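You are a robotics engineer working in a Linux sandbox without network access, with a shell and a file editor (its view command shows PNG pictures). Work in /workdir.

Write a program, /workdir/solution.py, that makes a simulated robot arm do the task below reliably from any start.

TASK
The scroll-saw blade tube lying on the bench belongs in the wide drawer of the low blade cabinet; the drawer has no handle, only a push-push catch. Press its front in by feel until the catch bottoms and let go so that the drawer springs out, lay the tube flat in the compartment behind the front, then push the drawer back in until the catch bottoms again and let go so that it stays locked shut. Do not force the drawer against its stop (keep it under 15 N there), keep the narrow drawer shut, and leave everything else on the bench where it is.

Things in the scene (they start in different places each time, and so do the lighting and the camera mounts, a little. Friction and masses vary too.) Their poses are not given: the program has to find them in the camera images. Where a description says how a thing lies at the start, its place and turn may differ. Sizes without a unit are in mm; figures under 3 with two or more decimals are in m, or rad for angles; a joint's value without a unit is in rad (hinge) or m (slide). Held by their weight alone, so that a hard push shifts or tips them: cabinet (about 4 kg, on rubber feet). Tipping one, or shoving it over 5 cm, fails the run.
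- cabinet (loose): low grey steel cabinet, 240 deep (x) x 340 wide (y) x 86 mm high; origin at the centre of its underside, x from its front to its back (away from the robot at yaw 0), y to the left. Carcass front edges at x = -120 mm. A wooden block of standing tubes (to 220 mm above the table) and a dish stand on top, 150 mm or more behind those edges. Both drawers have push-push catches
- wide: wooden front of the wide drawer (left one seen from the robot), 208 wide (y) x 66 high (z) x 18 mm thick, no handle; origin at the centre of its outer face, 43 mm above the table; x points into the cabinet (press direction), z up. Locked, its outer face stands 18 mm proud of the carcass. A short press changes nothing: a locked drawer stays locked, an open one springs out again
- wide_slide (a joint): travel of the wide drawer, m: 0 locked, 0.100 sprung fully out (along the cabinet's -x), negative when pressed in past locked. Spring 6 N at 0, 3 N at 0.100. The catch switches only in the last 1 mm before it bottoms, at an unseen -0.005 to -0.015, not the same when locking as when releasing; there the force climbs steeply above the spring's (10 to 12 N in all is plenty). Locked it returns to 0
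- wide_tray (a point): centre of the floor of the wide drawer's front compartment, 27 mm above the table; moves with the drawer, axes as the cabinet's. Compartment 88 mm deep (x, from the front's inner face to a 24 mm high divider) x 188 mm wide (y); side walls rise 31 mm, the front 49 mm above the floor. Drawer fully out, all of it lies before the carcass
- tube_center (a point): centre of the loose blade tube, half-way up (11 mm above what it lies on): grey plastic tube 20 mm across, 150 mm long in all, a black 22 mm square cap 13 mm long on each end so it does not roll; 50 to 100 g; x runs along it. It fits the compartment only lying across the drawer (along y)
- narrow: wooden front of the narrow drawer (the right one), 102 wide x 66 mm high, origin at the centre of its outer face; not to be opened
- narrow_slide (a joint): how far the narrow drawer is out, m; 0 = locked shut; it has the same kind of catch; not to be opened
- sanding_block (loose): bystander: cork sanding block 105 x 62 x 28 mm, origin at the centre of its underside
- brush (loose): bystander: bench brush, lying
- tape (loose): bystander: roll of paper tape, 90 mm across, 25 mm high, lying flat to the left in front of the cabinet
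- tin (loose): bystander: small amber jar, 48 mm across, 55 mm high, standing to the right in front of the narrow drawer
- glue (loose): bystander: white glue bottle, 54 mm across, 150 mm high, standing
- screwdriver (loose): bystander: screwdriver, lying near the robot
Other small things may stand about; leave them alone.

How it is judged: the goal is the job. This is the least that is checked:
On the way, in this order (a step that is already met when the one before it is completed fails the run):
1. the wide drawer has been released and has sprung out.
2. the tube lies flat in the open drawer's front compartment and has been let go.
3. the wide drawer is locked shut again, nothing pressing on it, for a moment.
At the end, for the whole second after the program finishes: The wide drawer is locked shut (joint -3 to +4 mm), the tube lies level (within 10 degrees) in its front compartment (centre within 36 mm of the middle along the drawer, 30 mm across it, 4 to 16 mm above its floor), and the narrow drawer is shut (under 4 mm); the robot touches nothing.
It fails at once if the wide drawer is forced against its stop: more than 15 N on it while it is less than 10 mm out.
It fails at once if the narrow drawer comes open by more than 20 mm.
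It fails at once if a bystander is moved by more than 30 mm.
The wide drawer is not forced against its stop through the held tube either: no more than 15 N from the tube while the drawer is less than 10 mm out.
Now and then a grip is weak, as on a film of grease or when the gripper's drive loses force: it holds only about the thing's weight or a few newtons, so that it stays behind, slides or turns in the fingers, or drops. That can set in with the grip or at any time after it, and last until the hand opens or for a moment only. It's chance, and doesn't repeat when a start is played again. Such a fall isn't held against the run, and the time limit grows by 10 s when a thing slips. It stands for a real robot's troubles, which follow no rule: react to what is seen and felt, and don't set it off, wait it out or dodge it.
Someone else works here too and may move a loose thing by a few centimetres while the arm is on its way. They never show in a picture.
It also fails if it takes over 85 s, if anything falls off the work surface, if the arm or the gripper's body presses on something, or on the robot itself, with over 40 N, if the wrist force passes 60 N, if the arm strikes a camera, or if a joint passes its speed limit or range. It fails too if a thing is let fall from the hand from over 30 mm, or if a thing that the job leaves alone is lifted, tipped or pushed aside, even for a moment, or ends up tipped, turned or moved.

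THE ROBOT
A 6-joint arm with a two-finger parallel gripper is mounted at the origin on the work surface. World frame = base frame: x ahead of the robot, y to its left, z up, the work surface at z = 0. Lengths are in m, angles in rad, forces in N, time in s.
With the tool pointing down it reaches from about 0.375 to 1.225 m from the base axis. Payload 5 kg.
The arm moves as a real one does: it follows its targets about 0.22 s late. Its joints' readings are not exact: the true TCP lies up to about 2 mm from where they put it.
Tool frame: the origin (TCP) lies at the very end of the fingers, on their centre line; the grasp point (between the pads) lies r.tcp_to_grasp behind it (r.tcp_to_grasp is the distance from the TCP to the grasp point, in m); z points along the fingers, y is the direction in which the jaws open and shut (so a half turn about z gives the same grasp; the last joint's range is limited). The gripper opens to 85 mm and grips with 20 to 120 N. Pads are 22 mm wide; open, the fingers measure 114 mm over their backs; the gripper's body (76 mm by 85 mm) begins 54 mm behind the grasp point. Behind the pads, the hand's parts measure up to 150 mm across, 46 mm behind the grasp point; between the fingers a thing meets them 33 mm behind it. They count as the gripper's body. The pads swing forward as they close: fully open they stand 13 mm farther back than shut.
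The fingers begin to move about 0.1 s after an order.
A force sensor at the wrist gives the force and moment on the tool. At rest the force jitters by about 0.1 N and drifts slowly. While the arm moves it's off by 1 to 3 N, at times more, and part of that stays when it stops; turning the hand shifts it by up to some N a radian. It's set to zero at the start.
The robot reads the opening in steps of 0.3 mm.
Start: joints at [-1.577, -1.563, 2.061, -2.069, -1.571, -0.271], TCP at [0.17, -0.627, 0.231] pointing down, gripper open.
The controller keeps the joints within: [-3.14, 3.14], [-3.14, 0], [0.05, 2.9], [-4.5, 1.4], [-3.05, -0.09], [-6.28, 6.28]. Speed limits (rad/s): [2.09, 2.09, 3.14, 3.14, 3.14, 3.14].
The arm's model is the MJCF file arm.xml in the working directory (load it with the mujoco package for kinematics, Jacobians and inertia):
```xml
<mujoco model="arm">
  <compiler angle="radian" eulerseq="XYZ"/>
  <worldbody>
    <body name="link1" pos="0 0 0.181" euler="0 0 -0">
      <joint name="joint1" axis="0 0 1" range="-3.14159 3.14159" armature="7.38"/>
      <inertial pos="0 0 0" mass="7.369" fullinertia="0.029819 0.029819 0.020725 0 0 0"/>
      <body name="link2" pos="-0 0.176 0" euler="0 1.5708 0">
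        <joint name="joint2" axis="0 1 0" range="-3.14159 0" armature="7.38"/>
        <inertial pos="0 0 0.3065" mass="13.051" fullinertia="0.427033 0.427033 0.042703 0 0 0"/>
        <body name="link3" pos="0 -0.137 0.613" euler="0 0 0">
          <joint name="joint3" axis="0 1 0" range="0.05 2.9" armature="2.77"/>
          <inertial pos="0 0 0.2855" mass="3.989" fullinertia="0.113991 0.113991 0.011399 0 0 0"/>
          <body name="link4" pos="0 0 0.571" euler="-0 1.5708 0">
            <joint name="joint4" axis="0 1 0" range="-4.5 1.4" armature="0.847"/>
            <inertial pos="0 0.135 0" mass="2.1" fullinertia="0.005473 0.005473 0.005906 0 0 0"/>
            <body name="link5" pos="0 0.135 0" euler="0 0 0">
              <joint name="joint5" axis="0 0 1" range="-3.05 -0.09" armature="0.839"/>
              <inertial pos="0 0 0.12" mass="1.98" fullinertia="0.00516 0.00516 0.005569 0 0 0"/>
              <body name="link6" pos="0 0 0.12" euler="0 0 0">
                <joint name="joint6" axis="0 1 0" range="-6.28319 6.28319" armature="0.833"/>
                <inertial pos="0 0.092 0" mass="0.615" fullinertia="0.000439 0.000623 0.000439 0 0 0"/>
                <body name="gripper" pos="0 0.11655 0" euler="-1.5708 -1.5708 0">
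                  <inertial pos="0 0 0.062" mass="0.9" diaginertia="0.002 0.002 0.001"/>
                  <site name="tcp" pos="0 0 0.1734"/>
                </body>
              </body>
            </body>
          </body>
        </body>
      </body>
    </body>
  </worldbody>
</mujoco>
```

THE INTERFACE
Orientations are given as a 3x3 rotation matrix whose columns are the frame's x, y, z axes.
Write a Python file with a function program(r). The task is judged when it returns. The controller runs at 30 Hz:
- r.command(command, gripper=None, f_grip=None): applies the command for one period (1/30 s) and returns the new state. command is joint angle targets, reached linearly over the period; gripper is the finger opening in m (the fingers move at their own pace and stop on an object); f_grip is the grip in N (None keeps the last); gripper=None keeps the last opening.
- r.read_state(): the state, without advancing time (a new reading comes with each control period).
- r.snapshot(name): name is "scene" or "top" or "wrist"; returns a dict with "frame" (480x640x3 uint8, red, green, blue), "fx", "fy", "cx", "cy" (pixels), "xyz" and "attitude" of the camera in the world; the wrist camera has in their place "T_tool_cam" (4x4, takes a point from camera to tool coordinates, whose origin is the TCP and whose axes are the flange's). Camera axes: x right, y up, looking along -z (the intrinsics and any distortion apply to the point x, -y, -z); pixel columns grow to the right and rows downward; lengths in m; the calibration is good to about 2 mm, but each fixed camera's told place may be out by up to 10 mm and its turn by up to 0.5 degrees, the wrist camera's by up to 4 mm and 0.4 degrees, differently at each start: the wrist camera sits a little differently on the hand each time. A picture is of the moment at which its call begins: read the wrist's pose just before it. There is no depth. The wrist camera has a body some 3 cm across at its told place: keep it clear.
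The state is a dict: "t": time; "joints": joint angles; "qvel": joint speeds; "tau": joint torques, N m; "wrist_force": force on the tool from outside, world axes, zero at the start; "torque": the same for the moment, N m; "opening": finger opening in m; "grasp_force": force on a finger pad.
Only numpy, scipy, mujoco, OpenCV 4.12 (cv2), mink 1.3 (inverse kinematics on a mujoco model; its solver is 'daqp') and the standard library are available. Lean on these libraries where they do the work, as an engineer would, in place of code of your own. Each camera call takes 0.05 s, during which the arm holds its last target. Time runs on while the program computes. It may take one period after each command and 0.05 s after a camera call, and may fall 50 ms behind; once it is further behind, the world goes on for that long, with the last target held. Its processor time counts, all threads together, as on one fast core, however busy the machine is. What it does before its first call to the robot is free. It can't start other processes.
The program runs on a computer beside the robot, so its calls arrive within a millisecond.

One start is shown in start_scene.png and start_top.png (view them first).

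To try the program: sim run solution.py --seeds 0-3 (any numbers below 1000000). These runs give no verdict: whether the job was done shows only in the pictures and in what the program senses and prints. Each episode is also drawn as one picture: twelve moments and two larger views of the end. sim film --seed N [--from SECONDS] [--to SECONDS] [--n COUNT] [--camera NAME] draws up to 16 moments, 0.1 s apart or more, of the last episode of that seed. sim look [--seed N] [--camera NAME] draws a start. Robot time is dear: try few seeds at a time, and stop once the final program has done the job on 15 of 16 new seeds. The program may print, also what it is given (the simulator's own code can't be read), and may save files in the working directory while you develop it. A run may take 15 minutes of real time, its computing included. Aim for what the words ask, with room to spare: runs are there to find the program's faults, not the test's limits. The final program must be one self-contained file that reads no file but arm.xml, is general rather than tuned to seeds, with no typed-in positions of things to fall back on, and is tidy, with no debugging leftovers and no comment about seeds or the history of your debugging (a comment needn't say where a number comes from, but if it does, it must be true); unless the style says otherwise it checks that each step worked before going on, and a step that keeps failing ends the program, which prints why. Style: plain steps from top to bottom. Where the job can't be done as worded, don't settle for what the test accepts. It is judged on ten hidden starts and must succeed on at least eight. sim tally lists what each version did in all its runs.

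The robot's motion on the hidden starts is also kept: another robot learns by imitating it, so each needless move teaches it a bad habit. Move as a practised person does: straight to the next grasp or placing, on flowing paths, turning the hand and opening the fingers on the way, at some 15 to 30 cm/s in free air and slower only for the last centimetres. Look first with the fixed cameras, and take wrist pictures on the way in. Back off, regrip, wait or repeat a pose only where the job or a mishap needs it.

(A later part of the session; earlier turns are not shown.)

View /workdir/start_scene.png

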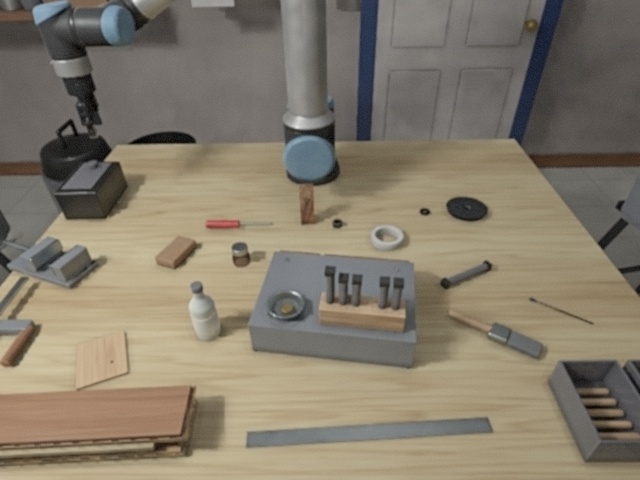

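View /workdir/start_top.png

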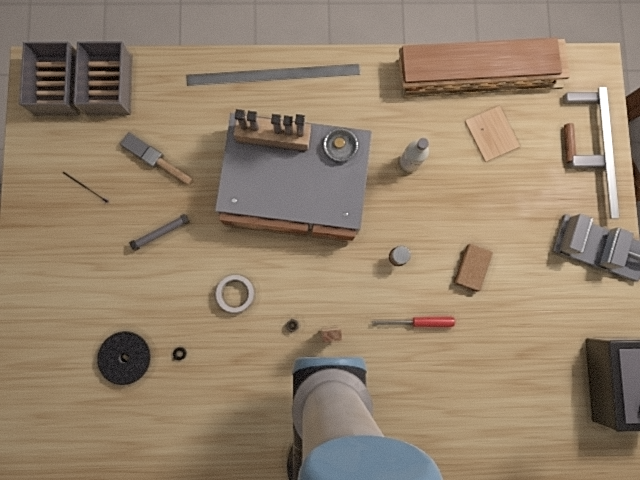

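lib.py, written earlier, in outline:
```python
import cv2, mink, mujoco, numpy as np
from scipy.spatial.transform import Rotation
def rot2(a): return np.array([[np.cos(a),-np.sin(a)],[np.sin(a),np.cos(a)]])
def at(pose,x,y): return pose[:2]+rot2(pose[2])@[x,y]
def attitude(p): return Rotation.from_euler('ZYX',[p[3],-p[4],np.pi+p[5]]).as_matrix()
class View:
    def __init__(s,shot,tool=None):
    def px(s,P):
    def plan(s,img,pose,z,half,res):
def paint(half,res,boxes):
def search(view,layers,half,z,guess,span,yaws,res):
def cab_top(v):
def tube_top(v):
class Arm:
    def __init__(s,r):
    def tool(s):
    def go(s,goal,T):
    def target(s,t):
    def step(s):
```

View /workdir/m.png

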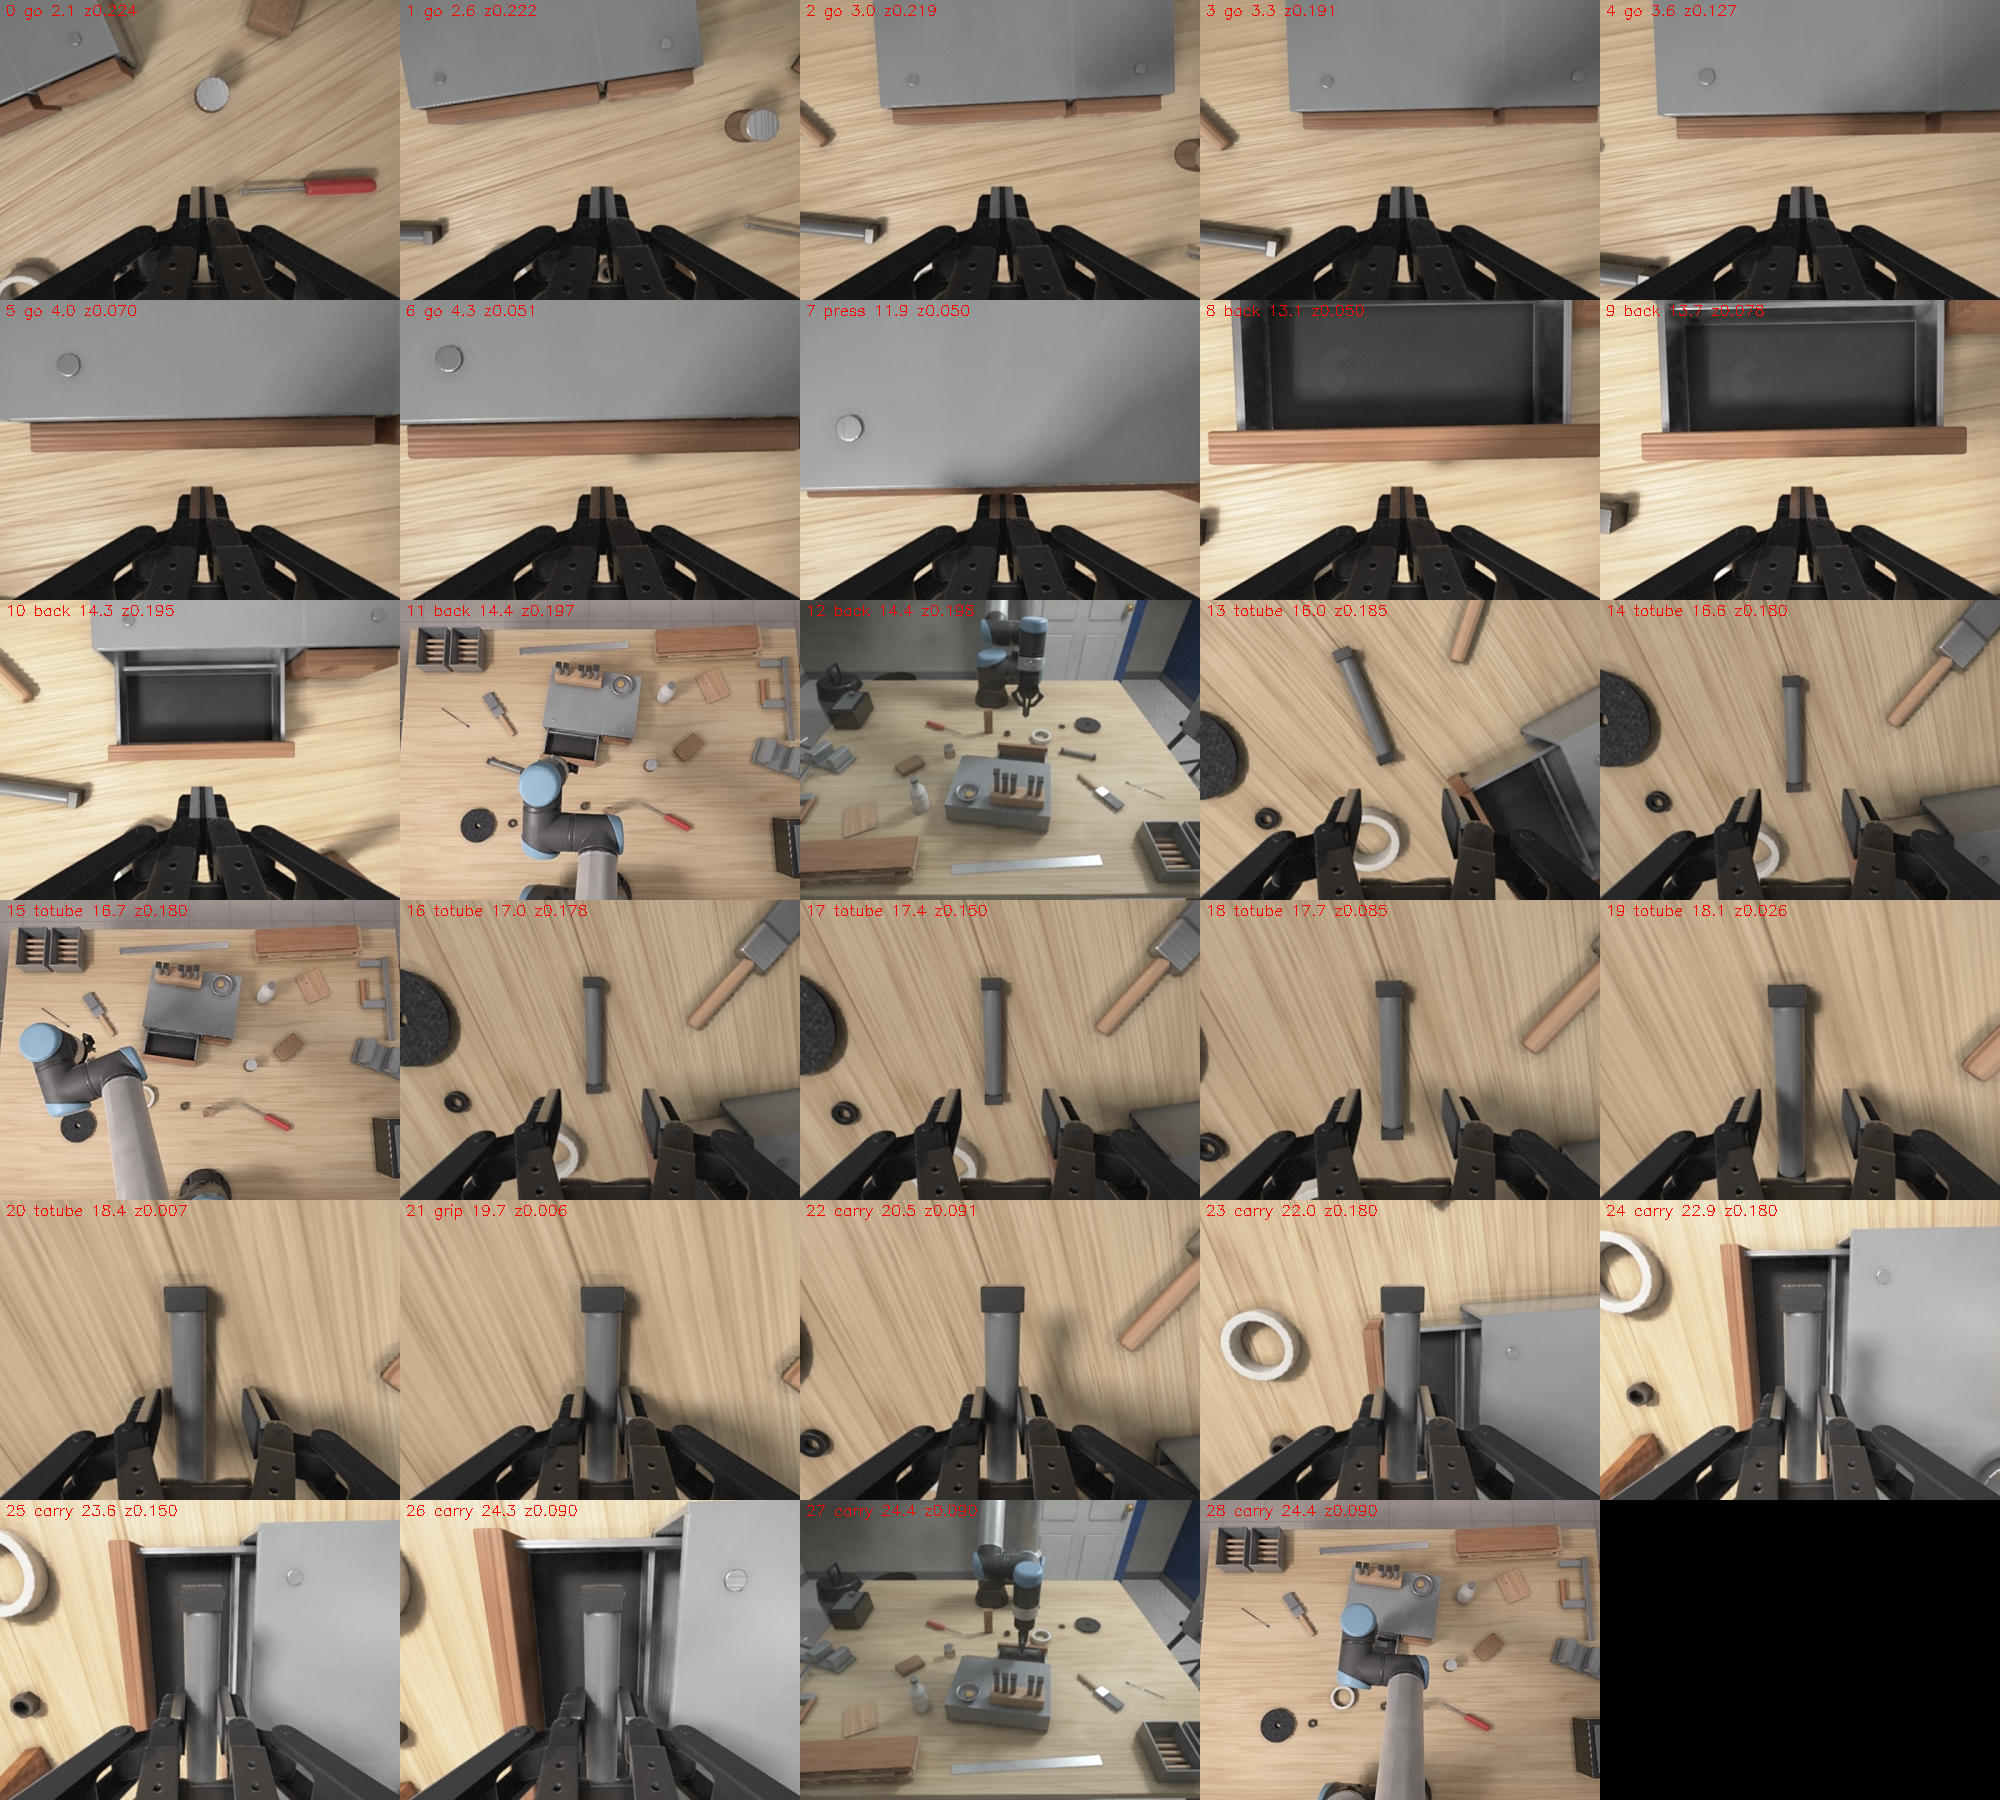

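```bash
cd /workdir; cat > t2.py <<'E'
from lib import *
import pickle
np.set_printoptions(suppress=True,precision=2,linewidth=200)
cab,tube,log,pics=pickle.load(open('data/ex.pkl','rb'))
ims=[]
for i in (2,4,10,24,25):
    tag,n,t,T,s=pics[i]; v=View(s,T)
    f=cv2.GaussianBlur(s['frame'].astype(np.float32),(3,3),.7)+8
    pose=np.array([*at(cab,-.17,.057),cab[2]])
    a=v.plan(s['frame'][...,::-1].copy(),pose,.076,(.1,.15),.0005)
    for k in range(0,401,40): cv2.line(a,(k,0),(k,8),(0,0,255))
    for k in range(0,601,40): cv2.line(a,(0,k),(8,k),(0,0,255))
    g=lambda x:cv2.cvtColor(v.plan(np.clip(x,0,255).astype(np.uint8),pose,.076,(.1,.15),.0005),cv2.COLOR_GRAY2BGR)
    ims.append(np.vstack([a,g(np.log(f[...,0]/f[...,2])*255),g(np.log(f[...,0]/f[...,1])*510)]))
cv2.imwrite('m.png',np.hstack(ims))
s=pics[2][4]['frame'].astype(float)+8
for nm,(x,y) in dict(table=(320,250),table2=(100,250),front=(300,180),cab=(300,80)).items(): p=s[y-3:y+3,x-10:x+10].mean((0,1)); print(nm,p,np.log(p[0]/p[2]),np.log(p[0]/p[1]))
# carve
ims=[]
for i in range(16):
    d=pickle.load(open(f'data/s{i}.pkl','rb')); H=np.zeros((201,131))
    vs=[View(d[n]) for n in('top','scene')]; M=[]
    for v in vs:
        f=cv2.GaussianBlur(v.frame.astype(np.float32),(3,3),.7)+8; c=np.log(f[...,2]/f[...,0]); w=np.median(c[150:400])
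        M.append((np.abs(c-w)>.13).astype(np.uint8))
    M[1]=cv2.dilate(M[1],np.ones((5,5)))
    for z in np.arange(.02,.2,.01):
        a,b=[v.plan(m,np.array([.6,0,0]),z,(.39,.6),.006) for v,m in zip(vs,M)]
        H[cv2.morphologyEx(a&b,cv2.MORPH_OPEN,np.ones((2,2)))>0]=z
    Hc=H.T[::-1,::-1]
    ims.append(cv2.resize(cv2.applyColorMap((Hc/.2*255).astype(np.uint8),cv2.COLORMAP_JET),None,fx=2.4,fy=2.4,interpolation=0))
    b=H[90:111,14:28]; j=np.argwhere(b>.06)
    if len(j): print(i,'block',b.max(),(.21+(14+j[:,1])*.006).min().round(3),(.21+(14+j[:,1])*.006).max().round(3),(j[:,0].min()-10)*.006,(j[:,0].max()-10)*.006)
cv2.imwrite('m2.png',np.vstack([np.hstack(ims[i*4:i*4+4]) for i in range(4)]))
E
python t2.py
```

View /workdir/m.png

View /workdir/m2.png

```text
table [208.09 184.65 153.74] 0.3027049830718207 0.11951654644896789
table2 [210.32 187.24 157.14] 0.29146659748593323 0.11621421380662521
front [147.03 110.72  88.41] 0.5086930847655587 0.28360966863352255
cab [140.17 140.92 140.73] -0.004034656001217511 -0.005336508365686895
0 block 0.14999999999999997 0.294 0.3 0.018000000000000002 0.024
1 block 0.18999999999999997 0.306 0.318 -0.006 0.006
4 block 0.15999999999999998 0.3 0.312 -0.006 0.012
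8 block 0.15999999999999998 0.294 0.312 -0.006 0.006
9 block 0.18999999999999997 0.306 0.33 0.0 0.018000000000000002
10 block 0.06999999999999999 0.294 0.3 0.0 0.012
12 block 0.18999999999999997 0.294 0.318 0.0 0.024
13 block 0.11999999999999998 0.306 0.312 0.012 0.018000000000000002
14 block 0.18999999999999997 0.294 0.312 0.0 0.018000000000000002
```

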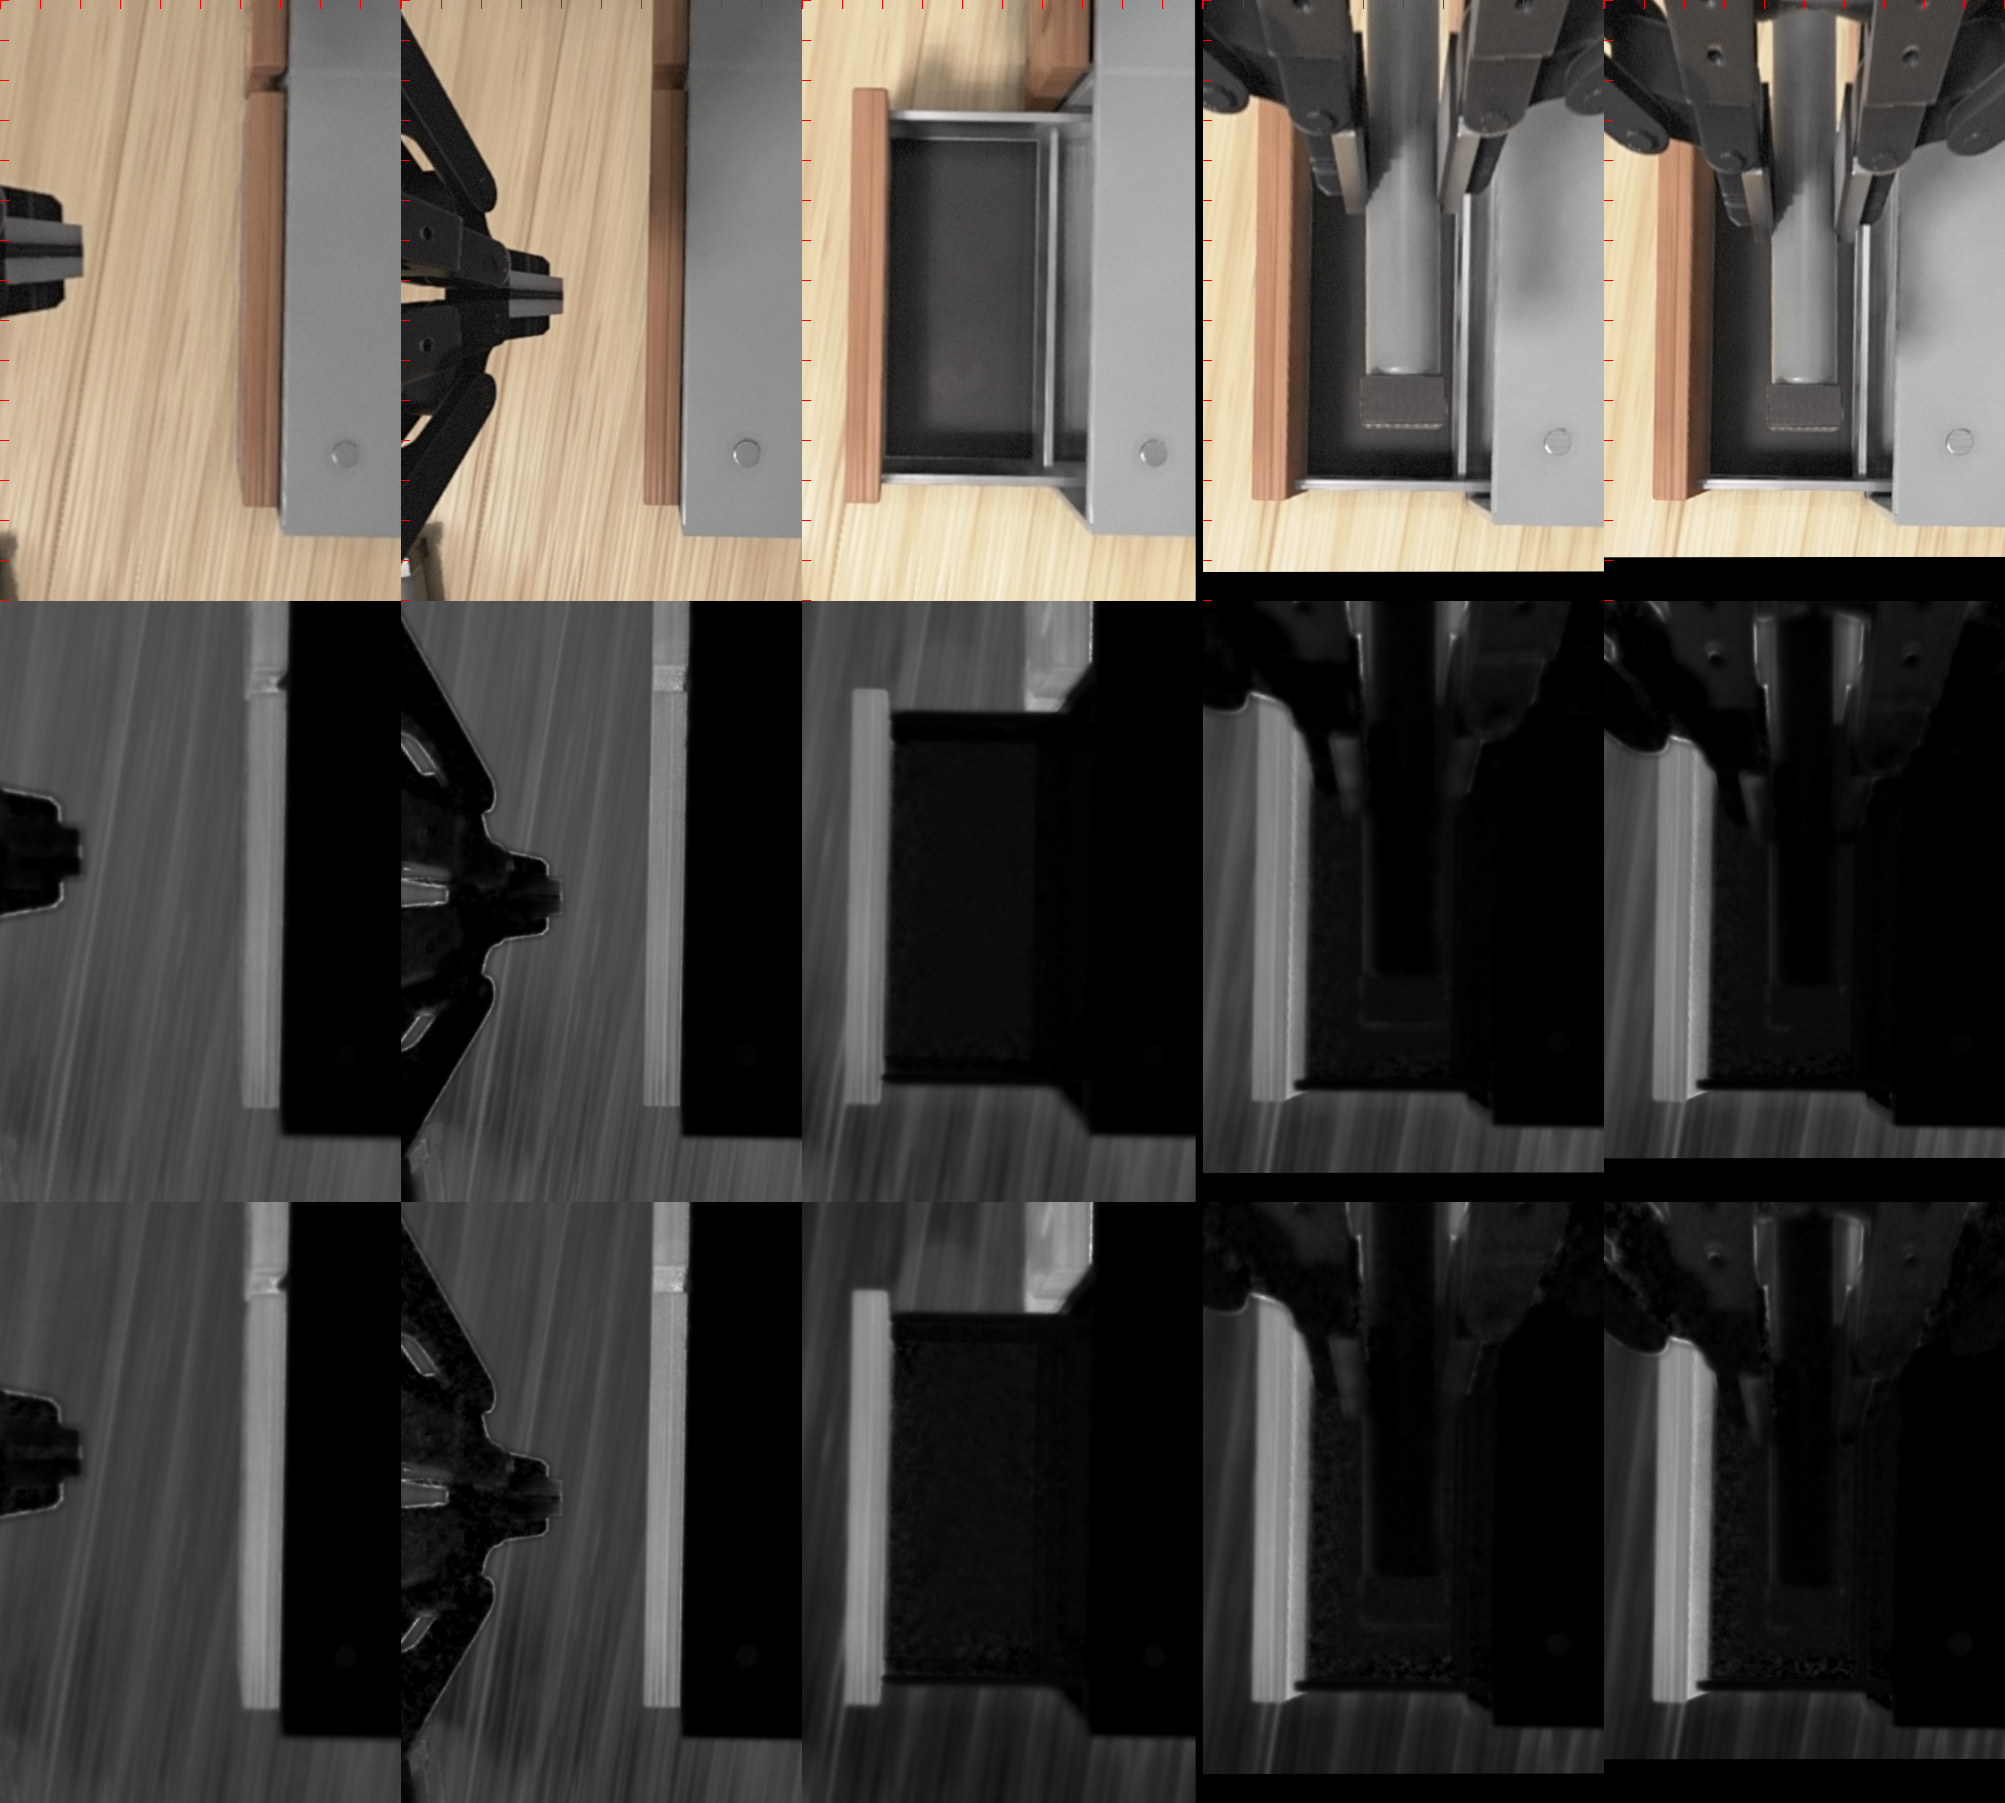

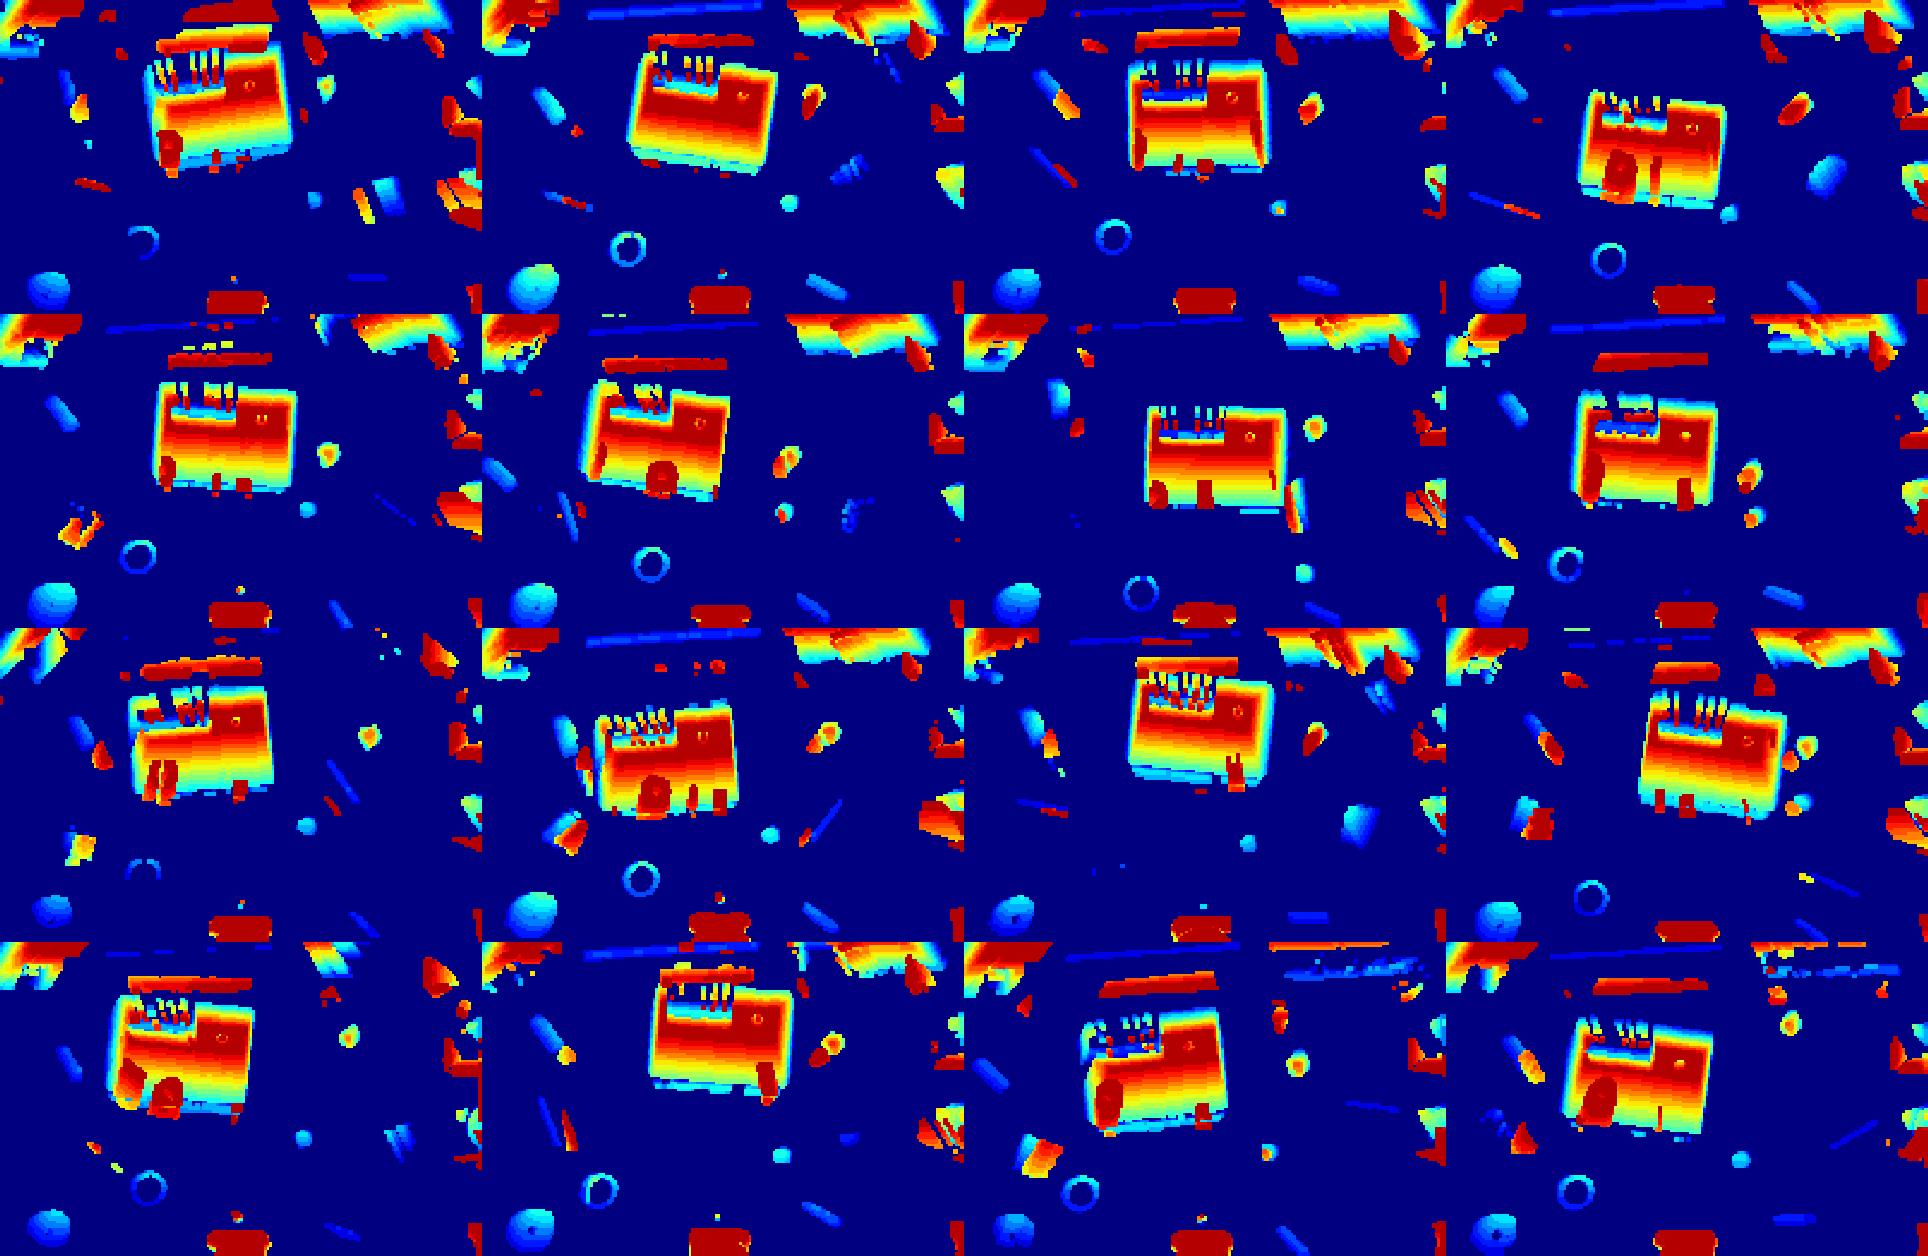

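```bash
cd /workdir; cat > t3.py <<'E'
from lib import *
import pickle
ims=[]
for i in range(16):
    d=pickle.load(open(f'data/s{i}.pkl','rb'))
    t,s=View(d['top']),View(d['scene'])
    a=t.plan(t.frame,np.array([.33,0,np.pi/2]),.1,(.1,.1),.001)[:,::-1]
    f=cv2.GaussianBlur(t.frame.astype(np.float32),(3,3),.7)+8
    c=cv2.cvtColor(t.plan(np.clip(np.log(f[...,0]/f[...,1])*600,0,255).astype(np.uint8),np.array([.33,0,np.pi/2]),.1,(.1,.1),.001)[:,::-1].copy(),cv2.COLOR_GRAY2RGB)
    Y,Z=np.meshgrid(np.arange(-100,101)*.001,np.arange(180,-21,-1)*.001)
    uv=s.px(np.stack([Y*0+.315,Y,Z],-1)).astype(np.float32)
    b=cv2.remap(s.frame,uv[...,0],uv[...,1],1)
    for k in range(0,201,20): cv2.line(b,(0,k),(8,k),(255,0,0))
    ims.append(np.hstack([a,c,b])[...,::-1])
ims+=[ims[0]*0]*2
cv2.imwrite('m.png',np.vstack([np.hstack(ims[i*3:i*3+3]) for i in range(6)]))
E
python t3.py
```

View /workdir/m.png

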